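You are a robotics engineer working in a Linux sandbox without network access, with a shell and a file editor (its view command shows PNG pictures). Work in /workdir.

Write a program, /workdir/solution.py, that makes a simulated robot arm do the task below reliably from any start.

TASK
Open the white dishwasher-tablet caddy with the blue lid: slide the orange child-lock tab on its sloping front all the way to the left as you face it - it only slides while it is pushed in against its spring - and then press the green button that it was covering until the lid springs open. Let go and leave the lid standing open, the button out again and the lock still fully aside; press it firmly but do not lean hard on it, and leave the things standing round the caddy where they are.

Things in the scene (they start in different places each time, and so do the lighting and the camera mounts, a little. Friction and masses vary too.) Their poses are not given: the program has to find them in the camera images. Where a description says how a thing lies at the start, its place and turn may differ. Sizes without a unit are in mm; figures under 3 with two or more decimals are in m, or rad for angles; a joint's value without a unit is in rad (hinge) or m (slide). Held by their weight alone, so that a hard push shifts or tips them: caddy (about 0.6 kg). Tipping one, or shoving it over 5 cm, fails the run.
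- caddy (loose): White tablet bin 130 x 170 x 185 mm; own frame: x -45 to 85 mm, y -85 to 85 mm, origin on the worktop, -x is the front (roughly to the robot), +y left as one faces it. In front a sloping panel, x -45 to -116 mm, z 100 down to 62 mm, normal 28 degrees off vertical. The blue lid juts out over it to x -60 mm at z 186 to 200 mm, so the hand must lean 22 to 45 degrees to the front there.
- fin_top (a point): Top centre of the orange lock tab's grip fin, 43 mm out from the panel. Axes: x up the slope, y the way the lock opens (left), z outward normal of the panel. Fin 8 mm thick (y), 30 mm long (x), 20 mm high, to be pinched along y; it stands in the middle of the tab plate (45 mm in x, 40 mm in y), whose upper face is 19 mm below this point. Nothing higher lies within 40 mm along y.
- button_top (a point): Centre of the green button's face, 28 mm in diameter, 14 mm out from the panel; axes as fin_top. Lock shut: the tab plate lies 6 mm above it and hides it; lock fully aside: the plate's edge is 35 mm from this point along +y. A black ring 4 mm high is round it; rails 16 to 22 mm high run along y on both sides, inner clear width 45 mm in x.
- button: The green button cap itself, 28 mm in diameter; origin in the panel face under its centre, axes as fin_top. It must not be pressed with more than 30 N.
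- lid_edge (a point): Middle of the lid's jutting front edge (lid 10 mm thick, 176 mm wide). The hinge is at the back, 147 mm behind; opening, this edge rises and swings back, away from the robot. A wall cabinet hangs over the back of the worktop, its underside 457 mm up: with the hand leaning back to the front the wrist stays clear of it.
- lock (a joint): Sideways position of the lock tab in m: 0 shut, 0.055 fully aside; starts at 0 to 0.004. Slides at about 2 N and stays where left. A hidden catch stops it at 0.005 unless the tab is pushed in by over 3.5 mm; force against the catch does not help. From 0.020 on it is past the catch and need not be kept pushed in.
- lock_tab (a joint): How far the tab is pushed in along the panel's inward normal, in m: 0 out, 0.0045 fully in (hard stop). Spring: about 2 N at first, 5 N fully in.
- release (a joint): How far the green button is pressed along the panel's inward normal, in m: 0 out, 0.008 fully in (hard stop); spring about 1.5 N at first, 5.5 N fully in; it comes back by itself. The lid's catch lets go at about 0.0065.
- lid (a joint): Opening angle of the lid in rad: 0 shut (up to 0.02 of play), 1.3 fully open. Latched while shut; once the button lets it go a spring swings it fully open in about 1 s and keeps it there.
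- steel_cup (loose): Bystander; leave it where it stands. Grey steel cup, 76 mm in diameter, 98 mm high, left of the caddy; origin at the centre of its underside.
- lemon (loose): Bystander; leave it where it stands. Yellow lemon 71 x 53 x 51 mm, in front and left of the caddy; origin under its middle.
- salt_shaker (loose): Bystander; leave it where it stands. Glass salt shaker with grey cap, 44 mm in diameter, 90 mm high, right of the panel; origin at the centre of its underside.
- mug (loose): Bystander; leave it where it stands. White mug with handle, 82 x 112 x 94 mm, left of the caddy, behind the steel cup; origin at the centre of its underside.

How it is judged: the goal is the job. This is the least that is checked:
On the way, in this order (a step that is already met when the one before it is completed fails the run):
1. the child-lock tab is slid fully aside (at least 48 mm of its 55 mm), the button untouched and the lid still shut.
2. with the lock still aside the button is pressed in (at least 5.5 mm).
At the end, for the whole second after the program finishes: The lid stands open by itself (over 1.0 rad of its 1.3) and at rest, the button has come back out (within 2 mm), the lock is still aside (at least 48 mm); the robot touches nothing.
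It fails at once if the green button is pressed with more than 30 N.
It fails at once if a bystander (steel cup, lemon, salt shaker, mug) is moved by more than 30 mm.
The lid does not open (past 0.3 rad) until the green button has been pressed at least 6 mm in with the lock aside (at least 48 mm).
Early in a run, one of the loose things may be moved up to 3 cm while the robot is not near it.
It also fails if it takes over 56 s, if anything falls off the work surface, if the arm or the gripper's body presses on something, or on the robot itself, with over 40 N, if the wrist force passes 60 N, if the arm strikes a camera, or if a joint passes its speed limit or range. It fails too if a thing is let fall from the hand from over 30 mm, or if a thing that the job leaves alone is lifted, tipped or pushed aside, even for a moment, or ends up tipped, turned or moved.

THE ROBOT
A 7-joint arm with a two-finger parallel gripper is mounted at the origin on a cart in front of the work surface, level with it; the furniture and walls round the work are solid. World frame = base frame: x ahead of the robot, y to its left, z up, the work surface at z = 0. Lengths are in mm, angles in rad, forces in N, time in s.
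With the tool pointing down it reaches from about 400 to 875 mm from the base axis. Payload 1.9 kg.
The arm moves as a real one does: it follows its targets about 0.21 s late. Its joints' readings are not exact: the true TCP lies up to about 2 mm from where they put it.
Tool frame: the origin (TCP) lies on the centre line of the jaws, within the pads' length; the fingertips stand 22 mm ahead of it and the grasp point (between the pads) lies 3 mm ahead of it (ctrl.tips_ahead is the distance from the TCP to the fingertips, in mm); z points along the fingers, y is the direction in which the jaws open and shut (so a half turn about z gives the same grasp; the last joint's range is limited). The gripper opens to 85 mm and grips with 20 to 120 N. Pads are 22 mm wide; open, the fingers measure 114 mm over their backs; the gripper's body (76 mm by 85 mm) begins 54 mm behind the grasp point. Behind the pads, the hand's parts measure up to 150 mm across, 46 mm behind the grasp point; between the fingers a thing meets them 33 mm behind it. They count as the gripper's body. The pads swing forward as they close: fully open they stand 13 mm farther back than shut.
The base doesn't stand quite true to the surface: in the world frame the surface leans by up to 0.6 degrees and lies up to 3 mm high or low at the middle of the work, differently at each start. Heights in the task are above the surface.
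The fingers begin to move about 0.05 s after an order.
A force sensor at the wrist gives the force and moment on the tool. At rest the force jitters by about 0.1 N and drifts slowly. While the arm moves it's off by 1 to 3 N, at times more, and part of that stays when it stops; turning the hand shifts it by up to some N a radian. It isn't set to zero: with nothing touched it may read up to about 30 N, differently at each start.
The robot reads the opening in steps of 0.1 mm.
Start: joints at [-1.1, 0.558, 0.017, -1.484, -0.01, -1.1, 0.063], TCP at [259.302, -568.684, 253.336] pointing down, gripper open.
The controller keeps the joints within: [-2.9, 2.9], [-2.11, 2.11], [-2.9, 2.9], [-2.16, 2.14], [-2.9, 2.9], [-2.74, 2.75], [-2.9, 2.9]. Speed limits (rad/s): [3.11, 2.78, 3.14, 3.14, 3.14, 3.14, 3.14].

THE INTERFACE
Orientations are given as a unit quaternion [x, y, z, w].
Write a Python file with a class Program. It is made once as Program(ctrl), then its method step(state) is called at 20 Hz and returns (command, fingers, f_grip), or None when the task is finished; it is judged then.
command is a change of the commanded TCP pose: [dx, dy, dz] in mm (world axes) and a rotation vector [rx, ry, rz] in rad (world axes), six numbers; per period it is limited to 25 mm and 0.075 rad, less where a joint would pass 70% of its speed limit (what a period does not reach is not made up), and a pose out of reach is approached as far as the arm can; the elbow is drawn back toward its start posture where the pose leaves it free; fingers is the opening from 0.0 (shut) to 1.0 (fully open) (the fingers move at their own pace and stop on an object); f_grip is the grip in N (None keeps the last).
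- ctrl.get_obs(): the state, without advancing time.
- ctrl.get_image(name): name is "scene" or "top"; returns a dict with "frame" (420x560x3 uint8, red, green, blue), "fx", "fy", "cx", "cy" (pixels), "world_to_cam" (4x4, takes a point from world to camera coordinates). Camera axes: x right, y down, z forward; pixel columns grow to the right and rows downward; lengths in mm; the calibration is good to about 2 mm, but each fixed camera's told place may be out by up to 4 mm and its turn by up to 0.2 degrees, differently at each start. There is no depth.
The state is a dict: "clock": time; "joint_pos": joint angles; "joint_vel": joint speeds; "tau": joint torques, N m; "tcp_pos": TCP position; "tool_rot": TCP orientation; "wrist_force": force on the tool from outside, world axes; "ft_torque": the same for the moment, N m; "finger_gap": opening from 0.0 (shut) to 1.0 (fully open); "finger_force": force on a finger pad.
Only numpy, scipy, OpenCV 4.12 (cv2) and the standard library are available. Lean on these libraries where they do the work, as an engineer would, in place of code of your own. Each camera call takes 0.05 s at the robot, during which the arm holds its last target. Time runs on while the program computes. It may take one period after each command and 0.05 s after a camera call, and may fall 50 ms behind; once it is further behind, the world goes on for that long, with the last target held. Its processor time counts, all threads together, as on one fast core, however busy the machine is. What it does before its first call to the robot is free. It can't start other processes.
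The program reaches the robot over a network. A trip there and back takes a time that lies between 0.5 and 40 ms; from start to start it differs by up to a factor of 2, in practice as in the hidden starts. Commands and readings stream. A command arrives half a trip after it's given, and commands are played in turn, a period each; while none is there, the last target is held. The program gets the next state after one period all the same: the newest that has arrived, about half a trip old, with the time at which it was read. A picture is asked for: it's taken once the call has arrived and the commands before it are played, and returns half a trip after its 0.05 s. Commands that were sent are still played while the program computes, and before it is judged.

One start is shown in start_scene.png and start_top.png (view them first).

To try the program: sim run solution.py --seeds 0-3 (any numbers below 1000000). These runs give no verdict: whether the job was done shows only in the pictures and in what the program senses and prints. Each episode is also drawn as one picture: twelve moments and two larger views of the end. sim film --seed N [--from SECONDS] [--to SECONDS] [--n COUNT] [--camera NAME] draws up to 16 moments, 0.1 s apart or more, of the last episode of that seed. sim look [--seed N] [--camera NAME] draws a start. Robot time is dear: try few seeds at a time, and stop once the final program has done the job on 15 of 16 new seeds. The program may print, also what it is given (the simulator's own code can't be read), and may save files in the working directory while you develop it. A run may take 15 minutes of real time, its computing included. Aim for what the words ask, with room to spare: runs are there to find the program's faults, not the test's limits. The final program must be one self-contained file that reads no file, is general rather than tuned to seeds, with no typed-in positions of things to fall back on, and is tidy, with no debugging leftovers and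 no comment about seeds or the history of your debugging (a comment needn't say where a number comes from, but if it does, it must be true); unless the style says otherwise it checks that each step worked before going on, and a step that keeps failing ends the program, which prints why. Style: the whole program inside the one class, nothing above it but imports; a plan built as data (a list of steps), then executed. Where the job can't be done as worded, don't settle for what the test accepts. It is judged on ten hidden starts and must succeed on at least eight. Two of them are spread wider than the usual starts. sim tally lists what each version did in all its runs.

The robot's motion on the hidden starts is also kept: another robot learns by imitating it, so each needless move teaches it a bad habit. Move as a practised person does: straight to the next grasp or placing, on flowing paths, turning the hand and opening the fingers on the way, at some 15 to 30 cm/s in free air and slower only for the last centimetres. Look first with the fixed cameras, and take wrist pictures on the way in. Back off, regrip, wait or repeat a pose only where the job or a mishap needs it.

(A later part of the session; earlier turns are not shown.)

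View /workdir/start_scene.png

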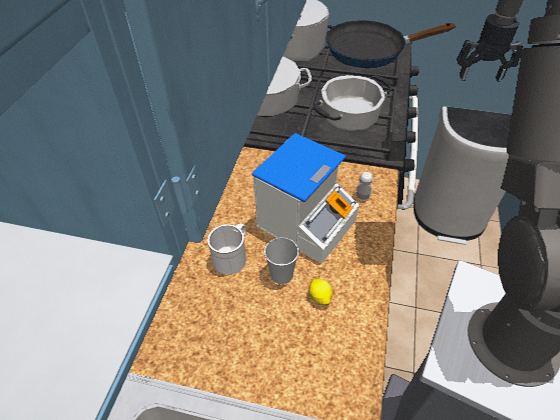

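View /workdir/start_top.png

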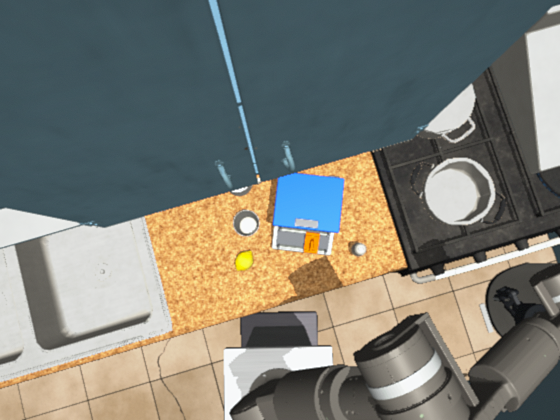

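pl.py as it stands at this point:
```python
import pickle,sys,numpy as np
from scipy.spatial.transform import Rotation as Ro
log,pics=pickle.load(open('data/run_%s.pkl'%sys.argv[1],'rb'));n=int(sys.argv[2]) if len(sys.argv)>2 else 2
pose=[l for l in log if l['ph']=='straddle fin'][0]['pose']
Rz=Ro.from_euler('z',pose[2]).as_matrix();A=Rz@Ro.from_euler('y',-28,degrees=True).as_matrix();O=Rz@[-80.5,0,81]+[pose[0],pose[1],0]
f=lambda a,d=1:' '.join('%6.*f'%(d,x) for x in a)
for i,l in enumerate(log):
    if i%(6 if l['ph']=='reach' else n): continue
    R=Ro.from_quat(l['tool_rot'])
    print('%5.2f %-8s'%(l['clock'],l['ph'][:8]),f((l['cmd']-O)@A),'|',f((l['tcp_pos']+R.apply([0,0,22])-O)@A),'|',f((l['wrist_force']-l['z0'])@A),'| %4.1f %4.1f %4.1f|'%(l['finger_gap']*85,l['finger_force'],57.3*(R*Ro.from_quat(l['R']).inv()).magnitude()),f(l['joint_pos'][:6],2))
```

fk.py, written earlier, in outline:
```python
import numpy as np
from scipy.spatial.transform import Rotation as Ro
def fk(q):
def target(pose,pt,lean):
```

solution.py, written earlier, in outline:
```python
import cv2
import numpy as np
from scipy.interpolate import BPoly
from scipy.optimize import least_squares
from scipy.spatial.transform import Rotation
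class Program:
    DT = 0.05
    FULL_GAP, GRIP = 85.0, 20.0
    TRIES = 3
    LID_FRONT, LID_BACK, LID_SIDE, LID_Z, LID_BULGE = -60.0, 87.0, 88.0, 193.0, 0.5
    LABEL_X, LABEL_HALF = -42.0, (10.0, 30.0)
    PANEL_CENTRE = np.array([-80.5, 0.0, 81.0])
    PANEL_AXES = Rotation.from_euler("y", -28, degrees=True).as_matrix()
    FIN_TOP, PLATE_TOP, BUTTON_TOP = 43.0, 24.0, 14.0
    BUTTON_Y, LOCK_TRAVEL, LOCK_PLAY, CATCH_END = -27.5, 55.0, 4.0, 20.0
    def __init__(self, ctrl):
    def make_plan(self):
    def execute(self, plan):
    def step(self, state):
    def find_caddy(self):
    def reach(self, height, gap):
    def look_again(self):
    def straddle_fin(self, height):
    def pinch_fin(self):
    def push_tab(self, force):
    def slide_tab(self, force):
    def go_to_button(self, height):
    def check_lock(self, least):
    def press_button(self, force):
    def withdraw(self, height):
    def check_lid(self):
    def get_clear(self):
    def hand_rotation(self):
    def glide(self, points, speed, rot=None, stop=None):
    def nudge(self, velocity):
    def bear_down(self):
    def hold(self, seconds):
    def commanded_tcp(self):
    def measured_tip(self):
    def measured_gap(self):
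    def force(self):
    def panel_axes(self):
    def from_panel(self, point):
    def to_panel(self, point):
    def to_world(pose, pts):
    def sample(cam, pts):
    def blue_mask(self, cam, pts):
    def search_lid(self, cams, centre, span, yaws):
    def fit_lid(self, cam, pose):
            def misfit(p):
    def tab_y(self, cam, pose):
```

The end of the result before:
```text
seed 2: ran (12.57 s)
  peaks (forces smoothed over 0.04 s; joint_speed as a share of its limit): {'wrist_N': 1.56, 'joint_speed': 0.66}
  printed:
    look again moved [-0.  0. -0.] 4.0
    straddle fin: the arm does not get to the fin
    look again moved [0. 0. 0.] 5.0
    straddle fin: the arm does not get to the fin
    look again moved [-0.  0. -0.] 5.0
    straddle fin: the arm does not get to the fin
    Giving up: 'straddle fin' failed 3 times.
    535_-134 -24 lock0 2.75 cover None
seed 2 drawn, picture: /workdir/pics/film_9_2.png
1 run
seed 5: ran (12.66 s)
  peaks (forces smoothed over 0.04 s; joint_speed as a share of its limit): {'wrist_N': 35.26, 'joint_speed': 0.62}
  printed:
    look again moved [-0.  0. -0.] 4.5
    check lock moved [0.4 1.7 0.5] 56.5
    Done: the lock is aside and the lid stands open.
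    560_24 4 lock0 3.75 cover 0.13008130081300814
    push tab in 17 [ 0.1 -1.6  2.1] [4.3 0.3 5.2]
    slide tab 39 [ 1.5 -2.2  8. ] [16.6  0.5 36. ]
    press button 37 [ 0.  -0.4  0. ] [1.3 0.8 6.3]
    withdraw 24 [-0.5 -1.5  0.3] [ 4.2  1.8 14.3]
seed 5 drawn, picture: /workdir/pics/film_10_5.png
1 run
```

```bash
cd /workdir; python3 pl.py 535_-134 3 | head -45; echo; python3 pl.py 560_24 2
```

View /workdir/pics/film_9_2.png

```text
 0.00 reach      76.2 -508.9  128.7 |   76.3 -509.0  128.7 |   -2.4   -1.4   -5.5 | 85.0  0.0  0.0|  -1.10   0.56   0.02  -1.48  -0.01  -1.10
 0.41 reach      70.3 -483.1  129.7 |   77.3 -509.0  130.4 |   -2.5   -2.3   -5.6 | 51.4  0.0  2.2|  -1.10   0.55   0.02  -1.49  -0.01  -1.09
 0.71 reach      53.2 -406.6  131.9 |   69.3 -470.9  130.2 |   -1.4   -1.2   -5.0 | 28.0  0.0  5.7|  -1.06   0.49   0.02  -1.61  -0.00  -1.01
 1.01 reach      35.5 -324.5  132.8 |   54.5 -395.8  133.1 |   -2.2   -1.0   -4.6 | 28.0  0.0  6.3|  -0.97   0.37   0.01  -1.82   0.02  -0.86
 1.31 reach      18.8 -242.2  131.7 |   37.6 -313.8  133.7 |   -2.2   -1.9   -5.8 | 28.0  0.0  6.2|  -0.85   0.26   0.01  -2.02   0.04  -0.70
 1.61 reach       3.8 -159.7  127.0 |   22.3 -231.0  132.6 |   -2.2   -0.7   -5.1 | 28.0  0.0  6.4|  -0.49   0.22  -0.21  -2.13   0.14  -0.57
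 1.91 reach      -7.2  -77.5  114.4 |    2.7 -149.4  124.5 |   -2.6   -1.4   -3.7 | 28.0  0.0  7.4|   0.10   0.33  -0.69  -2.15   0.50  -0.49
 2.21 reach      -3.2  -26.0   84.9 |   -6.1  -74.8  109.1 |   -3.3    0.5   -4.8 | 28.0  0.0  5.7|   0.50   0.54  -1.00  -2.15   0.98  -0.50
 2.56 straddle    0.0  -24.8   77.1 |   -1.2  -34.4   85.8 |    0.3    0.7    0.4 | 28.0  0.0  1.2|   0.55   0.61  -0.99  -2.15   1.18  -0.47
 2.71 straddle    0.0  -24.8   68.0 |   -1.0  -32.4   81.4 |    0.0    0.6    0.4 | 28.0  0.0  0.8|   0.55   0.62  -0.97  -2.15   1.20  -0.46
 2.86 straddle    0.0  -24.8   54.5 |   -1.2  -32.5   75.1 |   -0.3    0.4    0.6 | 28.0  0.0  0.8|   0.53   0.62  -0.95  -2.15   1.22  -0.45
 3.01 straddle    0.0  -24.8   41.0 |    0.7  -31.7   63.8 |    0.2    0.2    0.5 | 28.0  0.0  0.6|   0.48   0.63  -0.91  -2.15   1.25  -0.43
 3.16 straddle    0.0  -24.8   31.9 |    0.8  -31.9   51.0 |    0.6    0.2    0.6 | 28.0  0.0  0.7|   0.44   0.64  -0.87  -2.15   1.29  -0.41
 3.31 straddle   -0.0  -24.8   31.0 |    0.6  -32.0   39.6 |    0.6   -0.0    0.1 | 28.0  0.0  0.7|   0.39   0.65  -0.82  -2.15   1.33  -0.39
 3.46 straddle   -0.0  -24.8   31.0 |    1.1  -32.1   34.0 |    0.2    0.4    0.2 | 28.0  0.0  0.7|   0.37   0.65  -0.80  -2.14   1.35  -0.38
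 3.61 straddle   -0.0  -24.8   31.0 |    1.5  -31.7   32.5 |    0.3    0.2    0.5 | 28.0  0.0  0.7|   0.37   0.65  -0.80  -2.14   1.36  -0.38
 3.76 straddle   -0.0  -24.8   31.0 |    1.7  -31.3   32.1 |    0.1    0.3    0.5 | 28.0  0.0  0.6|   0.37   0.65  -0.80  -2.14   1.36  -0.38
 3.91 straddle   -0.0  -24.8   31.0 |    1.7  -31.3   31.9 |    0.3    0.3    0.5 | 28.0  0.0  0.6|   0.37   0.65  -0.80  -2.14   1.36  -0.38
 4.06 straddle    0.0  -24.7   31.8 |    1.7  -31.4   31.8 |    0.3    0.4    0.4 | 28.0  0.0  0.6|   0.37   0.65  -0.80  -2.14   1.36  -0.38
 4.21 straddle    0.0  -24.8   41.6 |    1.7  -31.4   31.8 |    0.3    0.4    0.6 | 28.0  0.0  0.6|   0.37   0.65  -0.80  -2.14   1.36  -0.38
 4.36 straddle    0.0  -24.8   58.2 |    1.6  -31.3   34.7 |   -0.3    0.3   -0.1 | 28.0  0.0  1.1|   0.38   0.65  -0.81  -2.14   1.35  -0.39
 4.51 straddle   -0.0  -24.8   67.3 |    1.9  -32.7   46.4 |   -0.3    0.3    1.1 | 28.0  0.0  0.9|   0.43   0.65  -0.86  -2.14   1.31  -0.41
 4.66 reach      -0.0  -24.8   68.0 |    2.8  -31.9   58.5 |    0.3    0.4    0.9 | 28.0  0.0  0.7|   0.48   0.65  -0.91  -2.14   1.28  -0.43
 4.96 reach      -0.2  -24.7   69.9 |    3.5  -30.8   67.6 |   -0.0    0.3    0.2 | 28.0  0.0  0.5|   0.51   0.64  -0.94  -2.14   1.25  -0.45
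 5.26 reach      -0.6  -24.8   75.5 |    3.7  -30.9   71.3 |    0.3    0.5    0.4 | 28.0  0.0  0.5|   0.52   0.64  -0.96  -2.14   1.24  -0.46
 5.56 reach      -0.1  -24.8   78.2 |    1.6  -31.3   76.8 |   -0.2    0.4    0.7 | 28.0  0.0  0.6|   0.54   0.64  -0.98  -2.15   1.23  -0.47
 5.91 straddle    0.0  -24.7   75.3 |    1.4  -31.5   78.7 |   -0.0   -0.0    0.0 | 28.0  0.0  0.6|   0.55   0.64  -0.99  -2.15   1.23  -0.47
 6.06 straddle    0.0  -24.7   63.5 |    1.4  -31.7   78.7 |   -0.1    0.2    0.5 | 28.0  0.0  0.5|   0.55   0.64  -0.99  -2.15   1.23  -0.47
 6.21 straddle    0.0  -24.7   50.0 |    1.7  -31.1   73.2 |   -0.2    0.1    0.3 | 28.0  0.0  0.3|   0.53   0.64  -0.97  -2.15   1.24  -0.46
 6.36 straddle    0.0  -24.7   36.9 |    0.9  -30.7   60.9 |   -0.7    0.3    0.2 | 28.0  0.0  0.5|   0.48   0.64  -0.92  -2.15   1.28  -0.44
 6.51 straddle    0.0  -24.7   31.1 |   -0.6  -31.8   48.0 |    0.0   -0.2   -0.0 | 28.0  0.0  0.7|   0.43   0.65  -0.88  -2.15   1.32  -0.42
 6.66 straddle    0.0  -24.7   31.0 |   -1.9  -32.4   38.2 |   -0.4   -0.4   -0.4 | 28.0  0.0  0.9|   0.40   0.66  -0.84  -2.15   1.36  -0.41
 6.81 straddle    0.0  -24.7   31.0 |   -1.9  -32.7   34.0 |    0.1    0.2   -0.1 | 28.0  0.0  0.9|   0.39   0.67  -0.83  -2.14   1.37  -0.40
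 6.96 straddle    0.0  -24.7   31.0 |    0.5  -31.8   32.6 |   -0.1    0.2   -0.0 | 28.0  0.0  0.7|   0.38   0.67  -0.83  -2.14   1.38  -0.40
 7.11 straddle    0.0  -24.7   31.0 |    1.2  -31.5   32.1 |   -0.1   -0.0    0.1 | 28.0  0.0  0.6|   0.38   0.67  -0.82  -2.14   1.38  -0.40
 7.26 straddle    0.0  -24.7   31.0 |    1.5  -31.4   31.9 |   -0.2   -0.1    0.1 | 28.0  0.0  0.6|   0.38   0.67  -0.82  -2.14   1.38  -0.40
 7.41 straddle    0.0  -24.7   33.7 |    1.6  -31.5   31.8 |   -0.4   -0.0    0.2 | 28.0  0.0  0.6|   0.38   0.67  -0.82  -2.14   1.38  -0.40
 7.56 straddle    0.0  -24.7   47.0 |    1.6  -31.3   31.8 |   -0.1   -0.4   -0.1 | 28.0  0.0  0.8|   0.38   0.67  -0.82  -2.14   1.38  -0.40
 7.71 straddle    0.0  -24.7   62.5 |    1.3  -32.1   37.7 |   -0.5   -0.3   -0.8 | 28.0  0.0  1.0|   0.41   0.67  -0.85  -2.14   1.36  -0.41
 7.86 straddle    0.0  -24.7   67.9 |    2.8  -32.3   51.1 |   -0.5   -0.6    0.4 | 28.0  0.0  0.8|   0.46   0.66  -0.90  -2.14   1.32  -0.44
 8.01 reach       0.0  -24.7   68.0 |    3.8  -31.3   61.8 |    0.0    0.1    0.6 | 28.0  0.0  0.6|   0.50   0.66  -0.94  -2.14   1.29  -0.45
 8.31 reach      -0.2  -24.7   70.7 |    4.2  -30.7   68.1 |   -0.4    0.2   -0.2 | 28.0  0.0  0.5|   0.52   0.65  -0.96  -2.14   1.27  -0.47
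 8.61 reach      -0.6  -24.7   76.3 |    2.2  -31.4   72.3 |   -0.2   -0.1   -0.6 | 28.0  0.0  0.6|   0.53   0.65  -0.98  -2.14   1.26  -0.47
 8.91 reach       0.0  -24.7   78.0 |    1.4  -31.4   77.5 |   -0.1    0.1    0.0 | 28.0  0.0  0.6|   0.55   0.65  -1.00  -2.14   1.25  -0.48
 9.06 straddle    0.0  -24.7   77.9 |    1.3  -31.5   78.5 |    0.0    0.0    0.0 | 28.0  0.0  0.6|   0.56   0.65  -1.01  -2.14   1.24  -0.49

 0.00 reach    -160.6 -570.4  254.6 | -160.6 -570.5  254.6 |    0.1   -5.0   -1.1 | 85.0  0.0  0.0|  -1.10   0.56   0.02  -1.48  -0.01  -1.10
 0.41 reach    -154.7 -545.0  249.6 | -160.8 -570.2  254.5 |    0.5   -5.5   -1.1 | 51.4  0.0  3.0|  -1.10   0.56   0.02  -1.49  -0.01  -1.10
 0.71 reach    -137.2 -470.1  234.4 | -155.1 -534.7  249.2 |   -0.1   -5.9   -1.1 | 28.0  0.0  7.9|  -1.07   0.49   0.02  -1.60   0.00  -1.02
 1.01 reach    -118.0 -390.2  217.2 | -135.4 -462.0  234.6 |   -1.5   -4.0    1.0 | 28.0  0.0  8.8|  -1.00   0.38   0.03  -1.80   0.03  -0.89
 1.31 reach     -98.3 -310.7  198.6 | -115.2 -382.6  217.0 |   -2.3   -3.9   -0.7 | 28.0  0.0  8.8|  -0.91   0.27   0.06  -1.99   0.07  -0.76
 1.61 reach     -77.7 -231.9  178.3 |  -90.5 -300.3  195.9 |   -2.1   -4.5   -1.5 | 28.0  0.0  8.2|  -0.70   0.20  -0.02  -2.12   0.15  -0.65
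 1.91 reach     -55.8 -154.2  155.1 |  -70.5 -218.9  175.1 |   -2.4   -6.0   -0.6 | 28.0  0.0  8.3|  -0.15   0.24  -0.44  -2.15   0.39  -0.58
 2.21 reach     -31.4  -79.2  126.3 |  -51.1 -141.1  150.3 |   -3.7   -5.6    0.1 | 28.0  0.0  8.5|   0.33   0.37  -0.80  -2.15   0.75  -0.55
 2.51 reach      -6.0  -27.1   89.2 |  -25.8  -70.3  120.8 |   -3.3   -5.6   -1.3 | 28.0  0.0  6.8|   0.60   0.49  -0.94  -2.15   1.04  -0.55
 2.81 straddle    0.0  -23.8   77.9 |  -10.1  -29.3   91.3 |    0.0    0.0    0.0 | 28.0  0.0  1.6|   0.63   0.52  -0.87  -2.15   1.16  -0.49
 2.96 straddle    0.0  -23.8   75.3 |   -4.7  -24.7   83.8 |    0.1   -0.8   -0.0 | 28.0  0.0  0.5|   0.62   0.53  -0.84  -2.15   1.19  -0.48
 3.06 straddle    0.0  -23.8   68.0 |   -2.0  -24.5   81.0 |   -0.5   -0.9    0.3 | 28.0  0.0  0.2|   0.61   0.53  -0.83  -2.14   1.20  -0.47
 3.16 straddle    0.0  -23.8   59.0 |   -0.7  -24.4   77.5 |   -0.4   -1.5    0.8 | 28.0  0.0  0.1|   0.60   0.54  -0.82  -2.14   1.21  -0.47
 3.26 straddle    0.0  -23.8   50.0 |    0.1  -24.1   71.6 |   -0.7   -0.7    1.4 | 28.0  0.0  0.1|   0.58   0.55  -0.80  -2.14   1.23  -0.46
 3.36 straddle    0.0  -23.8   41.0 |    0.3  -23.9   63.7 |   -0.3   -0.4    0.4 | 28.0  0.0  0.1|   0.56   0.56  -0.78  -2.14   1.25  -0.45
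 3.46 straddle    0.0  -23.8   33.8 |    0.2  -24.1   55.2 |   -1.5   -0.9    0.6 | 28.0  0.0  0.1|   0.53   0.57  -0.75  -2.14   1.28  -0.44
 3.56 straddle    0.0  -23.8   31.1 |    0.0  -24.2   46.7 |   -0.3   -1.1    0.2 | 28.0  0.0  0.1|   0.51   0.58  -0.72  -2.14   1.31  -0.43
 3.66 straddle    0.0  -23.8   31.0 |   -0.2  -24.3   39.5 |   -1.0   -0.5   -0.3 | 28.0  0.0  0.0|   0.48   0.59  -0.70  -2.13   1.34  -0.43
 3.76 straddle    0.0  -23.8   31.0 |   -0.2  -24.5   35.1 |   -0.7   -1.0   -0.0 | 28.0  0.0  0.1|   0.47   0.59  -0.69  -2.13   1.35  -0.42
 3.86 pinch fi    0.0  -23.8   31.0 |    0.1  -24.5   33.3 |    0.1   -0.2    0.1 | 28.0  0.0  0.1|   0.47   0.60  -0.68  -2.13   1.36  -0.42
 3.96 pinch fi    0.0  -23.8   31.0 |    0.5  -24.2   32.6 |    0.1   -0.0    0.4 | 21.2  0.0  0.1|   0.46   0.60  -0.68  -2.13   1.36  -0.42
 4.06 pinch fi    0.0  -23.8   31.0 |    0.7  -24.0   32.3 |    0.2    0.0    0.4 | 14.1  0.0  0.1|   0.46   0.60  -0.68  -2.13   1.36  -0.42
 4.16 push tab   -0.1  -23.8   30.4 |    0.7  -24.3   32.1 |    0.1   -0.6    2.1 |  7.4 16.4  0.1|   0.46   0.60  -0.68  -2.13   1.37  -0.42
 4.26 push tab   -0.3  -23.7   29.2 |    0.7  -24.4   32.0 |    0.8    0.3    2.4 |  7.3 21.5  0.2|   0.46   0.60  -0.68  -2.13   1.37  -0.42
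 4.36 push tab   -0.2  -23.8   28.4 |    0.7  -24.1   31.4 |    2.2   -1.5    2.8 |  7.3 21.5  0.1|   0.46   0.60  -0.68  -2.13   1.37  -0.42
 4.46 push tab    0.2  -23.7   28.0 |    0.6  -24.0   30.5 |    4.3   -0.4    3.4 |  7.3 21.6  0.1|   0.46   0.60  -0.68  -2.13   1.37  -0.42
 4.56 push tab    0.3  -23.8   27.6 |    0.7  -24.0   29.7 |    1.4   -0.5    3.9 |  7.3 21.7  0.1|   0.46   0.60  -0.67  -2.13   1.37  -0.41
 4.66 push tab    0.2  -23.8   27.2 |    0.7  -24.0   29.1 |    1.8   -0.4    4.3 |  7.3 21.7  0.1|   0.46   0.60  -0.67  -2.13   1.38  -0.41
 4.76 push tab    0.1  -23.8   26.8 |    0.7  -24.0   28.7 |    1.6   -0.7    4.6 |  7.3 21.8  0.1|   0.45   0.60  -0.67  -2.13   1.38  -0.41
 4.86 push tab   -0.2  -23.8   26.4 |    0.7  -24.0   28.2 |    1.5    0.2    4.9 |  7.3 21.8  0.1|   0.45   0.60  -0.67  -2.13   1.38  -0.41
 4.96 push tab   -0.5  -23.8   26.0 |    0.7  -24.0   27.8 |    1.4   -0.3    5.2 |  7.3 21.8  0.1|   0.45   0.60  -0.67  -2.13   1.38  -0.41
 5.06 slide ta   -1.2  -22.3   26.0 |    0.8  -24.1   27.5 |    2.7    0.5   13.3 |  7.3 22.8  0.1|   0.45   0.60  -0.67  -2.13   1.38  -0.41
 5.16 slide ta   -2.2  -20.1   26.1 |    1.0  -24.1   27.3 |    3.3   -1.3   17.5 |  7.3 23.3  0.2|   0.45   0.61  -0.67  -2.13   1.39  -0.41
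 5.26 slide ta   -3.2  -17.9   26.4 |    1.3  -24.1   26.9 |    4.4   -1.5   23.4 |  7.3 24.1  0.3|   0.45   0.61  -0.67  -2.13   1.39  -0.41
 5.36 slide ta   -4.2  -15.5   26.7 |    1.8  -23.0   26.5 |    6.4   -1.8   33.3 |  7.3 25.4  0.4|   0.45   0.61  -0.67  -2.13   1.40  -0.41
 5.46 slide ta   -5.2  -12.6   27.0 |    2.4  -20.7   26.2 |    6.0   -1.6   31.0 |  7.3 25.2  0.5|   0.46   0.61  -0.67  -2.13   1.40  -0.41
 5.56 slide ta   -6.2   -8.6   27.3 |    2.8  -18.8   26.1 |    4.8   -2.0   24.9 |  7.3 24.3  0.6|   0.47   0.61  -0.68  -2.13   1.41  -0.41
 5.66 slide ta   -7.2   -3.2   27.6 |    3.1  -16.6   26.1 |    3.5   -2.1   21.6 |  7.3 23.9  0.7|   0.48   0.61  -0.68  -2.13   1.42  -0.41
 5.76 slide ta   -8.2    2.3   27.8 |    3.4  -13.4   26.0 |    3.1   -1.9   18.3 |  7.3 23.5  0.8|   0.50   0.62  -0.69  -2.13   1.43  -0.41
 5.86 slide ta   -8.5    7.8   28.0 |    3.2   -8.6   26.1 |    9.3   -2.1   16.3 |  7.3 23.2  0.9|   0.52   0.62  -0.71  -2.13   1.44  -0.42
 5.96 slide ta   -7.8   13.3   28.1 |    3.0   -3.5   26.2 |   11.8   -1.7   14.4 |  7.3 23.0  0.9|   0.54   0.63  -0.72  -2.13   1.45  -0.42
 6.06 slide ta   -6.8   18.5   28.2 |    2.9    2.1   26.3 |   14.2   -2.0   13.3 |  7.3 23.0  0.9|   0.56   0.63  -0.73  -2.13   1.45  -0.42
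 6.16 slide ta   -5.8   22.1   28.3 |    2.7    8.5   26.5 |   14.0   -1.7   13.8 |  7.3 23.0  0.9|   0.58   0.64  -0.73  -2.13   1.45  -0.42
 6.26 slide ta   -4.8   24.5   28.4 |    2.5   15.0   26.6 |   13.8   -1.6   13.1 |  7.3 22.9  0.9|   0.60   0.64  -0.74  -2.13   1.45  -0.42
 6.36 slide ta   -3.8   26.1   28.5 |    2.4   19.8   26.8 |   13.6   -1.6   13.3 |  7.3 23.0  1.0|   0.62   0.64  -0.74  -2.13   1.45  -0.42
 6.46 slide ta   -2.8   27.1   28.6 |    1.7   22.8   27.1 |   16.0   -1.5   14.8 |  7.3 23.2  0.9|   0.63   0.64  -0.74  -2.13   1.45  -0.42
 6.56 slide ta   -1.8   27.8   28.7 |    0.9   24.7   27.5 |   16.6   -2.0   16.3 |  7.3 23.4  0.8|   0.64   0.64  -0.75  -2.13   1.44  -0.42
 6.66 slide ta   -0.8   28.4   28.9 |    0.9   26.0   27.7 |   12.0   -1.7   13.1 |  7.3 22.9  0.8|   0.64   0.64  -0.75  -2.13   1.44  -0.42
 6.76 slide ta   -0.2   29.0   28.9 |    1.0   26.9   27.8 |    8.7   -2.0   12.0 |  7.3 22.8  0.7|   0.65   0.65  -0.75  -2.13   1.43  -0.42
 6.86 slide ta    0.1   29.6   28.9 |    1.2   27.4   27.8 |    5.7   -1.5    9.7 |  7.3 22.4  0.7|   0.65   0.65  -0.75  -2.13   1.42  -0.42
 6.96 go to bu    0.0   29.9   28.9 |    1.3   27.9   27.8 |    3.7   -1.6    9.0 |  7.3 22.3  0.6|   0.66   0.65  -0.75  -2.13   1.42  -0.42
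 7.06 go to bu    0.1   29.8   29.7 |    1.1   28.6   27.8 |    0.2    0.2    0.2 | 13.2  0.0  0.6|   0.66   0.65  -0.76  -2.13   1.42  -0.42
 7.16 go to bu    0.2   29.5   35.2 |    0.4   29.2   28.1 |   -0.1    0.1    0.2 | 22.0  0.0  0.4|   0.66   0.65  -0.76  -2.13   1.41  -0.42
 7.26 go to bu    0.6   28.2   46.7 |   -0.1   28.8   29.7 |    0.2   -0.3    0.1 | 22.0  0.0  0.3|   0.67   0.65  -0.76  -2.13   1.40  -0.42
 7.36 go to bu    1.1   20.3   58.6 |   -1.0   28.3   33.4 |    0.1    0.3   -0.2 | 22.0  0.0  0.3|   0.69   0.65  -0.78  -2.13   1.39  -0.43
 7.46 go to bu    1.2    5.6   60.2 |    0.1   26.9   41.7 |    0.4   -0.1    0.0 | 22.0  0.0  0.2|   0.71   0.64  -0.81  -2.13   1.36  -0.44
 7.56 go to bu    1.3   -8.7   55.9 |    2.7   21.6   51.3 |    0.2   -0.9    1.1 | 22.0  0.0  0.4|   0.72   0.62  -0.83  -2.13   1.33  -0.45
 7.66 go to bu    1.3  -20.6   47.3 |    4.4   14.0   56.3 |   -0.0    1.6    0.3 | 16.1  0.0  0.6|   0.70   0.61  -0.84  -2.13   1.32  -0.47
 7.76 go to bu    1.3  -26.2   36.9 |    4.1   -2.0   57.2 |    0.5    0.2    0.4 |  1.4  0.0  0.6|   0.66   0.61  -0.84  -2.13   1.32  -0.47
 7.86 go to bu    1.3  -27.1   31.0 |    3.0  -14.9   53.5 |    0.3   -0.5    0.4 |  0.0  0.0  0.6|   0.60   0.61  -0.82  -2.13   1.33  -0.48
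 7.96 go to bu    1.3  -27.1   30.0 |    2.1  -22.3   47.0 |   -0.0   -0.2    0.1 |  0.0  0.0  0.4|   0.56   0.61  -0.79  -2.12   1.36  -0.48
 8.11 press bu    1.0  -26.9   24.3 |    2.0  -26.6   38.4 |    0.0    0.0    0.0 |  0.0  0.0  0.3|   0.52   0.63  -0.77  -2.12   1.39  -0.48
 8.21 press bu    0.9  -26.8   20.4 |    2.0  -26.1   33.8 |    0.0    0.0    0.0 |  0.0  0.0  0.3|   0.50   0.63  -0.76  -2.12   1.40  -0.48
 8.31 press bu    0.8  -26.7   17.8 |    1.8  -25.9   28.8 |    0.0    0.0    0.0 |  0.0  0.0  0.3|   0.49   0.64  -0.74  -2.12   1.42  -0.47
 8.41 press bu    0.7  -26.6   16.2 |    1.4  -26.2   24.3 |    0.0    0.0    0.0 |  0.0  0.0  0.2|   0.48   0.65  -0.73  -2.12   1.43  -0.47
 8.51 press bu    0.7  -26.6   14.8 |    1.1  -26.6   20.9 |    0.0   -0.1    0.5 |  0.0  0.0  0.1|   0.47   0.65  -0.73  -2.12   1.44  -0.47
 8.61 press bu    0.7  -26.6   13.4 |    1.1  -26.8   18.5 |    0.3    0.1    0.7 |  0.0  0.0  0.1|   0.47   0.66  -0.72  -2.12   1.45  -0.47
 8.71 press bu    0.7  -26.5   12.0 |    1.2  -26.9   16.7 |    0.5   -0.4    0.5 |  0.0  0.0  0.1|   0.46   0.66  -0.72  -2.11   1.46  -0.46
 8.81 press bu    0.7  -26.5   10.6 |    1.2  -26.8   15.2 |    0.2   -0.0    0.7 |  0.0  0.0  0.1|   0.46   0.66  -0.71  -2.11   1.47  -0.46
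 8.91 press bu    0.7  -26.5    9.4 |    1.2  -26.8   13.7 |    0.3    0.0    3.6 |  0.0  1.5  0.1|   0.46   0.66  -0.71  -2.11   1.47  -0.46
 9.01 press bu    0.7  -26.5    8.2 |    1.2  -26.8   12.3 |    0.4    0.1    4.4 | -0.0  1.8  0.1|   0.45   0.67  -0.71  -2.11   1.48  -0.46
 9.11 press bu    0.7  -26.5    7.4 |    1.2  -26.8   11.0 |    0.6    0.6    5.0 | -0.0  2.1  0.1|   0.45   0.67  -0.70  -2.11   1.48  -0.46
 9.21 press bu    0.7  -26.5    7.0 |    1.2  -26.8    9.7 |    0.8    0.5    5.4 | -0.0  2.3  0.1|   0.45   0.67  -0.70  -2.11   1.49  -0.46
 9.31 press bu    0.7  -26.5    6.7 |    1.2  -26.8    8.8 |    1.1    0.6    6.3 | -0.0  2.7  0.1|   0.45   0.67  -0.70  -2.11   1.49  -0.46
 9.41 press bu    0.7  -26.5    6.3 |    1.2  -26.8    8.2 |    0.9    0.5    5.7 | -0.0  2.5  0.1|   0.44   0.67  -0.70  -2.11   1.49  -0.46
 9.51 press bu    0.7  -26.5    6.0 |    1.2  -26.8    7.8 |    0.9    0.3    5.2 | -0.0  2.2  0.1|   0.44   0.67  -0.70  -2.11   1.49  -0.46
 9.61 press bu    0.7  -26.5    5.6 |    1.2  -26.8    7.4 |    1.0    0.5    5.8 | -0.0  2.4  0.1|   0.44   0.68  -0.70  -2.11   1.50  -0.46
 9.71 press bu    0.7  -26.5    5.3 |    1.2  -26.8    7.0 |    1.1    0.7    5.7 | -0.0  2.5  0.1|   0.44   0.68  -0.70  -2.11   1.50  -0.46
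 9.81 press bu    0.7  -26.5    4.9 |    1.2  -26.8    6.6 |    1.1    0.7    6.1 | -0.0  2.6  0.1|   0.44   0.68  -0.70  -2.11   1.50  -0.46
 9.91 withdraw    0.7  -26.5    4.9 |    1.2  -26.8    6.3 |    1.6    1.2   10.3 | -0.0  4.8  0.1|   0.44   0.68  -0.70  -2.11   1.50  -0.46
10.01 withdraw    0.7  -26.5    7.6 |    1.3  -26.9    6.1 |    2.3    1.4   14.3 | -0.0  6.8  0.1|   0.44   0.68  -0.69  -2.11   1.50  -0.46
10.11 withdraw    0.7  -26.6   16.2 |    1.4  -26.9    6.1 |    2.4    1.4   13.9 | -0.0  6.7  0.1|   0.44   0.68  -0.69  -2.11   1.50  -0.46
10.21 withdraw    0.7  -26.6   29.9 |    1.4  -26.7    6.2 |    2.4   -1.5   11.8 |  0.0  5.9  0.5|   0.44   0.68  -0.70  -2.11   1.50  -0.46
10.31 withdraw    0.7  -26.7   44.9 |    1.3  -27.4   10.3 |    1.1    1.1    2.8 |  0.0  1.4  0.5|   0.45   0.67  -0.71  -2.11   1.48  -0.46
10.41 withdraw    0.7  -26.7   59.9 |    3.6  -28.2   20.3 |    0.0    0.1    0.3 |  0.0  0.0  0.5|   0.48   0.66  -0.73  -2.11   1.44  -0.47
10.51 withdraw    0.7  -26.8   73.6 |    6.6  -28.4   33.3 |   -0.2   -0.1    0.8 |  0.0  0.0  0.5|   0.51   0.64  -0.76  -2.11   1.40  -0.48
10.61 withdraw    0.7  -26.8   82.0 |    8.9  -28.1   47.4 |   -0.1    0.2    0.4 |  0.0  0.0  0.7|   0.55   0.62  -0.80  -2.11   1.35  -0.49
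10.71 withdraw    0.7  -26.8   84.6 |    9.0  -28.0   60.8 |   -0.1    0.2    1.0 |  0.0  0.0  0.7|   0.58   0.60  -0.84  -2.11   1.31  -0.50
10.81 withdraw    0.7  -26.8   84.7 |    9.2  -27.9   70.9 |    0.7    0.2    0.3 |  0.0  0.0  0.7|   0.61   0.59  -0.87  -2.11   1.28  -0.51
10.91 withdraw    0.7  -26.8   84.7 |    6.6  -27.8   77.6 |   -0.3   -0.2    1.1 |  0.0  0.0  0.5|   0.63   0.58  -0.89  -2.12   1.26  -0.52
11.01 withdraw    0.7  -26.8   84.7 |    4.2  -27.7   81.4 |    0.0   -0.2    0.8 |  0.0  0.0  0.3|   0.64   0.58  -0.90  -2.12   1.25  -0.53
11.11 check li    0.7  -26.8   84.7 |    3.0  -27.4   83.3 |    0.2   -0.0    0.6 |  0.0  0.0  0.2|   0.65   0.57  -0.91  -2.12   1.24  -0.53
11.26 check li    0.7  -26.8   84.7 |    2.0  -27.2   84.5 |    0.1   -0.1    0.6 |  0.0  0.0  0.2|   0.65   0.57  -0.91  -2.13   1.24  -0.53
11.36 check li    0.7  -26.8   84.7 |    1.6  -27.2   84.9 |    0.2   -0.1    0.4 |  0.0  0.0  0.1|   0.65   0.57  -0.91  -2.13   1.24  -0.53
Exception ignored on flushing sys.stdout:
BrokenPipeError: [Errno 32] Broken pipe
```

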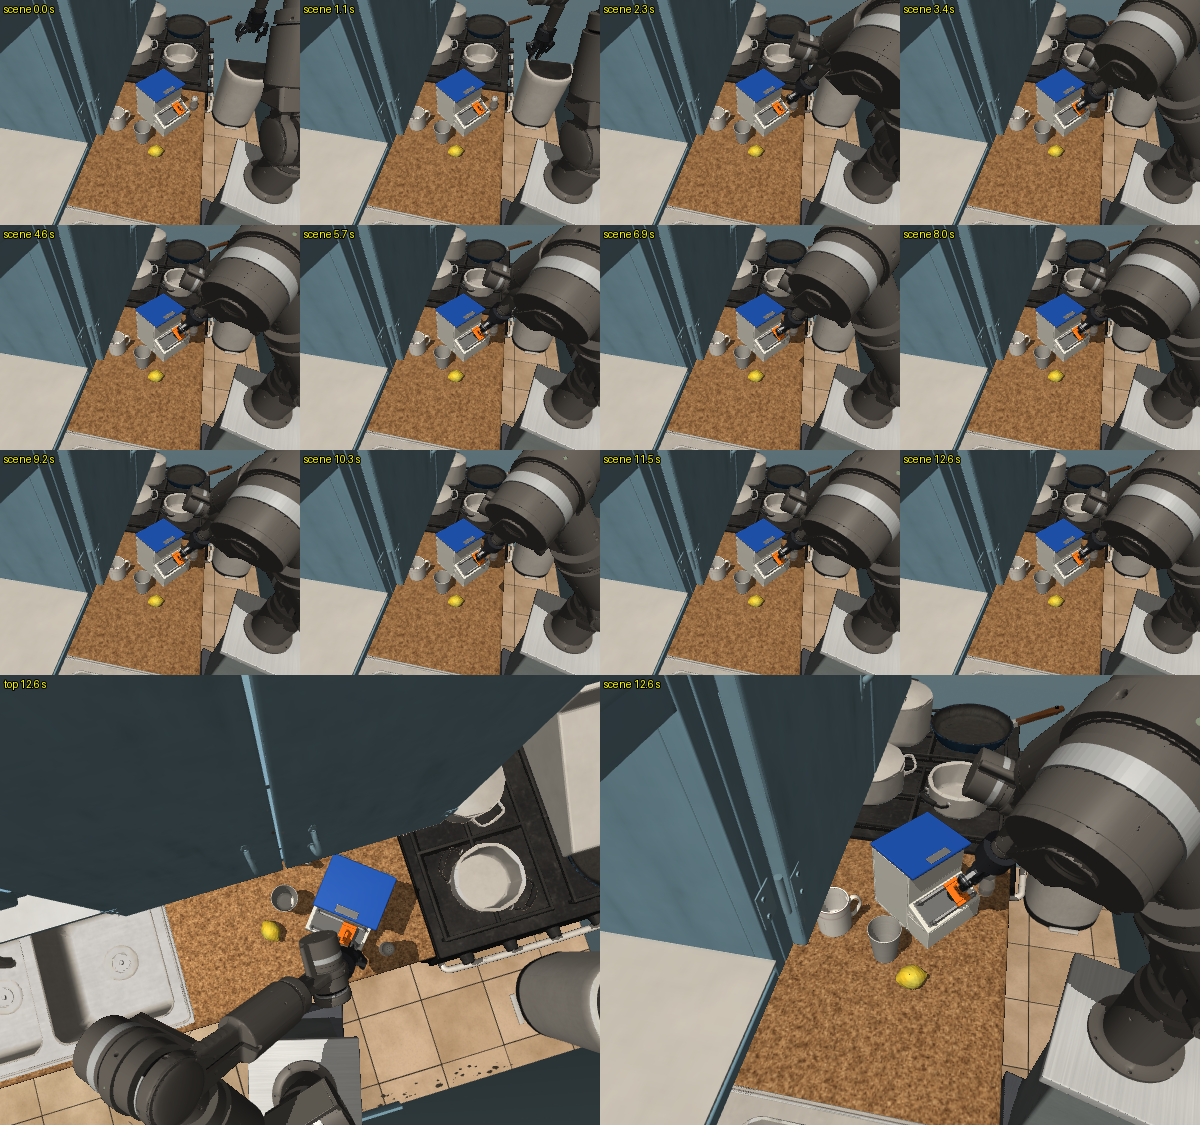

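```bash
cd /workdir; mkdir -p looks; for s in $(seq 100 139); do p=$(sim look --seed $s --camera top | awk '{print $2}'); mv $p looks/t$s.png; done; cat > surv.py <<'E'
import pickle,glob,cv2,numpy as np
from solution import Program
p=Program.__new__(Program)
ref=pickle.load(open('data/g00.pkl','rb'))['top'];sift=cv2.SIFT_create();g=lambda i:cv2.equalizeHist(cv2.cvtColor(i,cv2.COLOR_RGB2GRAY))
k0,d0=sift.detectAndCompute(g(ref['frame']),None);out=[]
for f in sorted(glob.glob('looks/t*.png')):
    im=cv2.imread(f)[...,::-1].copy();im=cv2.resize(im,(560,420));k,d=sift.detectAndCompute(g(im),None)
    m=[a for a,b in cv2.BFMatcher().knnMatch(d,d0,k=2) if a.distance<.75*b.distance]
    H,inl=cv2.estimateAffinePartial2D(np.float32([k[a.queryIdx].pt for a in m]),np.float32([k0[a.trainIdx].pt for a in m]),ransacReprojThreshold=2)
    c=dict(ref,frame=cv2.warpAffine(im,H,(560,420)))
    r=p.search_lid([c],(600,0),320,np.radians(np.arange(-72,73,4)));q=p.fit_lid(c,r)
    e=r if q is None else q;out.append(e*[1,1,57.3]);print(f,inl.sum(),out[-1].round(),q is None)
np.save('poses.npy',out)
E
python3 surv.py
```

```bash
cd /workdir; cat > ctl.py <<'E'
from fk import *
import pickle
def stepik(q,p,T,k=.05,w=300,n=8):
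    for i in range(n):
        a,R,J,_=fk(q);e=np.r_[p-a,w*Ro.from_matrix(T@R.T).as_rotvec()];J=J*np.r_[1,1,1,w,w,w][:,None]
        free=np.ones(7,bool)
        for _ in range(3):
            Jf=J*free;Ji=Jf.T@np.linalg.inv(Jf@Jf.T+25*np.eye(6));dq=Ji@e
            if i==0:dq+=(np.diag(free*1.)-Ji@Jf)@(k*(Q0-q))
            hit=free&(((q<=LO+.011)&(dq<0))|((q>=HI-.011)&(dq>0)))
            if not hit.any():break
            free&=~hit
        q=np.clip(q+dq*min(1,.1/(abs(dq).max()+1e-12)),LO+.01,HI-.01)
        if i and np.linalg.norm(e)<.02:break
    a,R,J,_=fk(q)
    return q,np.linalg.norm(np.r_[p-a,w*Ro.from_matrix(T@R.T).as_rotvec()])
if __name__=='__main__':
  for name in('560_24','535_-134'):
    log=pickle.load(open(f'data/run_{name}.pkl','rb'))[0]
    for k in(0,.01,.05):
        q=Q0.copy();print(name,k)
        for i,l in enumerate(log[:-5][:170]):
            R=Ro.from_quat(l['R']);q1,e=stepik(q,l['cmd']-R.apply([0,0,22]),R.as_matrix(),k);v=abs(q1-q).max()/.05;q=q1
            if i in(24,30,34,38,44,50,70,130,165):print(i,q,log[i+5]['joint_pos'],round(e,1),round(v,2))
E
python3 ctl.py
```

```text
looks/t100.png 114 [568.  27.  26.] False
looks/t101.png 197 [584. -85.  23.] False
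looks/t102.png 152 [544. -46.  15.] False
looks/t103.png 167 [ 572. -120.   16.] True
looks/t104.png 209 [584. -16.  -8.] True
looks/t105.png 197 [540.  80.  16.] True
looks/t106.png 33 [573. -20.  11.] False
looks/t107.png 221 [576. -16.   4.] True
looks/t108.png 168 [556.  96.  12.] True
looks/t109.png 193 [568. -16.  20.] False
looks/t110.png 96 [ 572. -128.   16.] True
looks/t111.png 111 [582. -46.  32.] False
looks/t112.png 184 [571.  86.  -9.] False
looks/t113.png 188 [ 533. -128.   -8.] False
looks/t114.png 225 [606. -71.  -5.] False
looks/t115.png 170 [560.  94.  20.] False
looks/t116.png 171 [528.  92.  16.] True
looks/t117.png 33 [548.  -4.  12.] True
looks/t118.png 284 [572.  48. -28.] True
looks/t119.png 194 [576.  40. -28.] True
looks/t120.png 224 [ 584. -132.   -4.] True
looks/t121.png 110 [571. -93.  14.] False
looks/t122.png 187 [576.  20. -40.] True
looks/t123.png 45 [563. -73.  11.] False
looks/t124.png 201 [596. -76. -12.] True
looks/t125.png 176 [540.  60.   8.] True
looks/t126.png 212 [572. -92.  24.] True
looks/t127.png 213 [564. -76.  13.] False
looks/t128.png 113 [560.  -8.  -0.] False
looks/t129.png 103 [540.  36.  24.] True
looks/t130.png 162 [ 558. -172.  -21.] False
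looks/t131.png 169 [551.  87.  -5.] False
looks/t132.png 73 [560.  12. -12.] True
looks/t133.png 111 [576. -64.  12.] True
looks/t134.png 110 [ 584. -130.    2.] False
looks/t135.png 140 [585. -29.   9.] False
looks/t136.png 228 [554.   5.  18.] False
looks/t137.png 206 [596. -32.  32.] True
looks/t138.png 130 [546.   1.   4.] False
looks/t139.png 148 [552. -60.   8.] True
```

```text
560_24 0
24 [-0.85  0.18  0.12 -2.14  0.1  -0.66 -0.2 ] [-0.76  0.2   0.02 -2.11  0.13 -0.67 -0.23] 0.0 0.51
30 [-0.22  0.23 -0.4  -2.15  0.35 -0.58 -0.43] [-0.25  0.22 -0.37 -2.15  0.34 -0.58 -0.43] 0.0 2.13
34 [ 0.16  0.31 -0.69 -2.15  0.58 -0.55 -0.63] [ 0.11  0.29 -0.64 -2.15  0.56 -0.56 -0.61] 0.0 1.73
38 [ 0.44  0.42 -0.9  -2.15  0.85 -0.57 -0.85] [ 0.39  0.39 -0.85 -2.15  0.81 -0.55 -0.82] 0.0 1.34
44 [ 0.66  0.55 -1.   -2.15  1.14 -0.58 -1.1 ] [ 0.62  0.5  -0.94 -2.15  1.07 -0.54 -1.04] 0.0 0.54
50 [ 0.64  0.56 -0.88 -2.13  1.23 -0.51 -1.21] [ 0.62  0.53 -0.85 -2.15  1.18 -0.48 -1.17] 0.0 0.32
70 [ 0.49  0.63 -0.73 -2.12  1.4  -0.45 -1.4 ] [ 0.47  0.6  -0.68 -2.13  1.36 -0.42 -1.37] 0.0 0.0
130 [ 0.65  0.64 -0.74 -2.13  1.39 -0.4  -1.25] [ 0.66  0.65 -0.75 -2.13  1.42 -0.42 -1.27] 0.0 0.08
165 [ 0.44  0.64 -0.68 -2.12  1.45 -0.44 -1.46] [ 0.46  0.66 -0.72 -2.11  1.46 -0.46 -1.47] 0.0 0.06
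560_24 0.01
24 [-0.85  0.18  0.12 -2.14  0.1  -0.66 -0.2 ] [-0.76  0.2   0.02 -2.11  0.13 -0.67 -0.23] 0.0 0.51
30 [-0.22  0.23 -0.4  -2.15  0.35 -0.58 -0.43] [-0.25  0.22 -0.37 -2.15  0.34 -0.58 -0.43] 0.0 2.13
34 [ 0.16  0.31 -0.69 -2.15  0.58 -0.55 -0.63] [ 0.11  0.29 -0.64 -2.15  0.56 -0.56 -0.61] 0.0 1.73
38 [ 0.44  0.42 -0.9  -2.15  0.85 -0.57 -0.85] [ 0.39  0.39 -0.85 -2.15  0.81 -0.55 -0.82] 0.0 1.34
44 [ 0.66  0.54 -1.   -2.15  1.14 -0.58 -1.09] [ 0.62  0.5  -0.94 -2.15  1.07 -0.54 -1.04] 0.0 0.53
50 [ 0.62  0.53 -0.83 -2.14  1.18 -0.47 -1.17] [ 0.62  0.53 -0.85 -2.15  1.18 -0.48 -1.17] 0.0 0.45
70 [ 0.39  0.54 -0.56 -2.15  1.28 -0.34 -1.31] [ 0.47  0.6  -0.68 -2.13  1.36 -0.42 -1.37] 0.0 0.0
130 [ 0.57  0.57 -0.6  -2.15  1.29 -0.3  -1.18] [ 0.66  0.65 -0.75 -2.13  1.42 -0.42 -1.27] 0.0 0.2
165 [ 0.31  0.55 -0.47 -2.15  1.32 -0.3  -1.37] [ 0.46  0.66 -0.72 -2.11  1.46 -0.46 -1.47] 0.0 0.07
560_24 0.05
24 [-0.85  0.18  0.12 -2.14  0.1  -0.66 -0.2 ] [-0.76  0.2   0.02 -2.11  0.13 -0.67 -0.23] 0.0 0.51
30 [-0.22  0.23 -0.4  -2.15  0.35 -0.58 -0.43] [-0.25  0.22 -0.37 -2.15  0.34 -0.58 -0.43] 0.0 2.13
34 [ 0.16  0.31 -0.69 -2.15  0.58 -0.55 -0.63] [ 0.11  0.29 -0.64 -2.15  0.56 -0.56 -0.61] 0.0 1.73
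38 [ 0.44  0.42 -0.9  -2.15  0.85 -0.57 -0.85] [ 0.39  0.39 -0.85 -2.15  0.81 -0.55 -0.82] 0.0 1.34
44 [ 0.66  0.54 -0.99 -2.15  1.14 -0.57 -1.09] [ 0.62  0.5  -0.94 -2.15  1.07 -0.54 -1.04] 0.0 0.49
50 [ 0.59  0.5  -0.77 -2.15  1.13 -0.43 -1.13] [ 0.62  0.53 -0.85 -2.15  1.18 -0.48 -1.17] 0.0 0.56
70 [ 0.39  0.54 -0.56 -2.15  1.28 -0.34 -1.31] [ 0.47  0.6  -0.68 -2.13  1.36 -0.42 -1.37] 0.0 0.0
130 [ 0.57  0.57 -0.59 -2.15  1.29 -0.3  -1.17] [ 0.66  0.65 -0.75 -2.13  1.42 -0.42 -1.27] 0.0 0.2
165 [ 0.3   0.55 -0.47 -2.15  1.32 -0.3  -1.37] [ 0.46  0.66 -0.72 -2.11  1.46 -0.46 -1.47] 0.0 0.07
535_-134 0
24 [-0.62  0.2  -0.09 -2.15  0.08 -0.57 -0.01] [-0.58  0.22 -0.14 -2.12  0.1  -0.59 -0.03] 0.0 2.66
30 [ 0.1   0.33 -0.7  -2.15  0.47 -0.49 -0.28] [ 0.01  0.31 -0.61 -2.15  0.42 -0.5  -0.25] 0.0 2.08
34 [ 0.42  0.48 -0.97 -2.15  0.85 -0.5  -0.57] [ 0.34  0.44 -0.88 -2.15  0.75 -0.49 -0.5 ] 0.0 1.97
38 [ 0.61  0.66 -1.14 -2.15  1.19 -0.59 -0.83] [ 0.53  0.56 -1.01 -2.15  1.03 -0.5  -0.71] 0.0 1.34
44 [ 0.6   0.69 -1.06 -2.14  1.3  -0.53 -0.94] [ 0.55  0.61 -0.98 -2.15  1.19 -0.46 -0.85] 0.0 0.21
50 [ 0.57  0.69 -1.03 -2.14  1.32 -0.52 -0.96] [ 0.51  0.62 -0.94 -2.15  1.23 -0.44 -0.89] 0.0 0.22
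70 [ 0.44  0.73 -0.91 -2.13  1.46 -0.47 -1.12] [ 0.37  0.65 -0.8  -2.14  1.36 -0.38 -1.05] 0.0 0.0
130 [ 0.44  0.72 -0.9  -2.13  1.46 -0.47 -1.12] [ 0.38  0.67 -0.83 -2.14  1.38 -0.4  -1.07] 0.0 0.0
165 [ 0.57  0.69 -1.03 -2.14  1.31 -0.51 -0.96] [ 0.54  0.65 -0.99 -2.14  1.26 -0.48 -0.91] 0.0 0.07
535_-134 0.01
24 [-0.62  0.2  -0.09 -2.15  0.08 -0.57 -0.01] [-0.58  0.22 -0.14 -2.12  0.1  -0.59 -0.03] 0.0 2.66
30 [ 0.1   0.33 -0.7  -2.15  0.47 -0.49 -0.28] [ 0.01  0.31 -0.61 -2.15  0.42 -0.5  -0.25] 0.0 2.08
34 [ 0.42  0.48 -0.97 -2.15  0.85 -0.5  -0.57] [ 0.34  0.44 -0.88 -2.15  0.75 -0.49 -0.5 ] 0.0 1.97
38 [ 0.61  0.66 -1.14 -2.15  1.19 -0.59 -0.83] [ 0.53  0.56 -1.01 -2.15  1.03 -0.5  -0.71] 0.0 1.33
44 [ 0.59  0.66 -1.03 -2.15  1.27 -0.5  -0.91] [ 0.55  0.61 -0.98 -2.15  1.19 -0.46 -0.85] 0.0 0.32
50 [ 0.54  0.64 -0.96 -2.15  1.25 -0.44 -0.9 ] [ 0.51  0.62 -0.94 -2.15  1.23 -0.44 -0.89] 0.0 0.38
70 [ 0.37  0.64 -0.77 -2.15  1.36 -0.35 -1.05] [ 0.37  0.65 -0.8  -2.14  1.36 -0.38 -1.05] 0.0 0.0
130 [ 0.37  0.64 -0.77 -2.15  1.35 -0.35 -1.05] [ 0.38  0.67 -0.83 -2.14  1.38 -0.4  -1.07] 0.0 0.0
165 [ 0.55  0.64 -0.97 -2.15  1.25 -0.45 -0.9 ] [ 0.54  0.65 -0.99 -2.14  1.26 -0.48 -0.91] 0.0 0.11
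535_-134 0.05
24 [-0.62  0.2  -0.09 -2.15  0.08 -0.57 -0.01] [-0.58  0.22 -0.14 -2.12  0.1  -0.59 -0.03] 0.0 2.66
30 [ 0.1   0.33 -0.7  -2.15  0.47 -0.49 -0.28] [ 0.01  0.31 -0.61 -2.15  0.42 -0.5  -0.25] 0.0 2.08
34 [ 0.42  0.48 -0.97 -2.15  0.85 -0.5  -0.57] [ 0.34  0.44 -0.88 -2.15  0.75 -0.49 -0.5 ] 0.0 1.97
38 [ 0.61  0.66 -1.14 -2.15  1.19 -0.59 -0.83] [ 0.53  0.56 -1.01 -2.15  1.03 -0.5  -0.71] 0.0 1.33
44 [ 0.57  0.64 -0.99 -2.15  1.23 -0.46 -0.88] [ 0.55  0.61 -0.98 -2.15  1.19 -0.46 -0.85] 0.0 0.36
50 [ 0.54  0.63 -0.95 -2.15  1.24 -0.44 -0.9 ] [ 0.51  0.62 -0.94 -2.15  1.23 -0.44 -0.89] 0.0 0.26
70 [ 0.37  0.64 -0.76 -2.15  1.35 -0.35 -1.05] [ 0.37  0.65 -0.8  -2.14  1.36 -0.38 -1.05] 0.0 0.0
130 [ 0.37  0.64 -0.76 -2.15  1.35 -0.35 -1.05] [ 0.38  0.67 -0.83 -2.14  1.38 -0.4  -1.07] 0.0 0.0
165 [ 0.55  0.64 -0.97 -2.15  1.25 -0.45 -0.9 ] [ 0.54  0.65 -0.99 -2.14  1.26 -0.48 -0.91] 0.0 0.11
```

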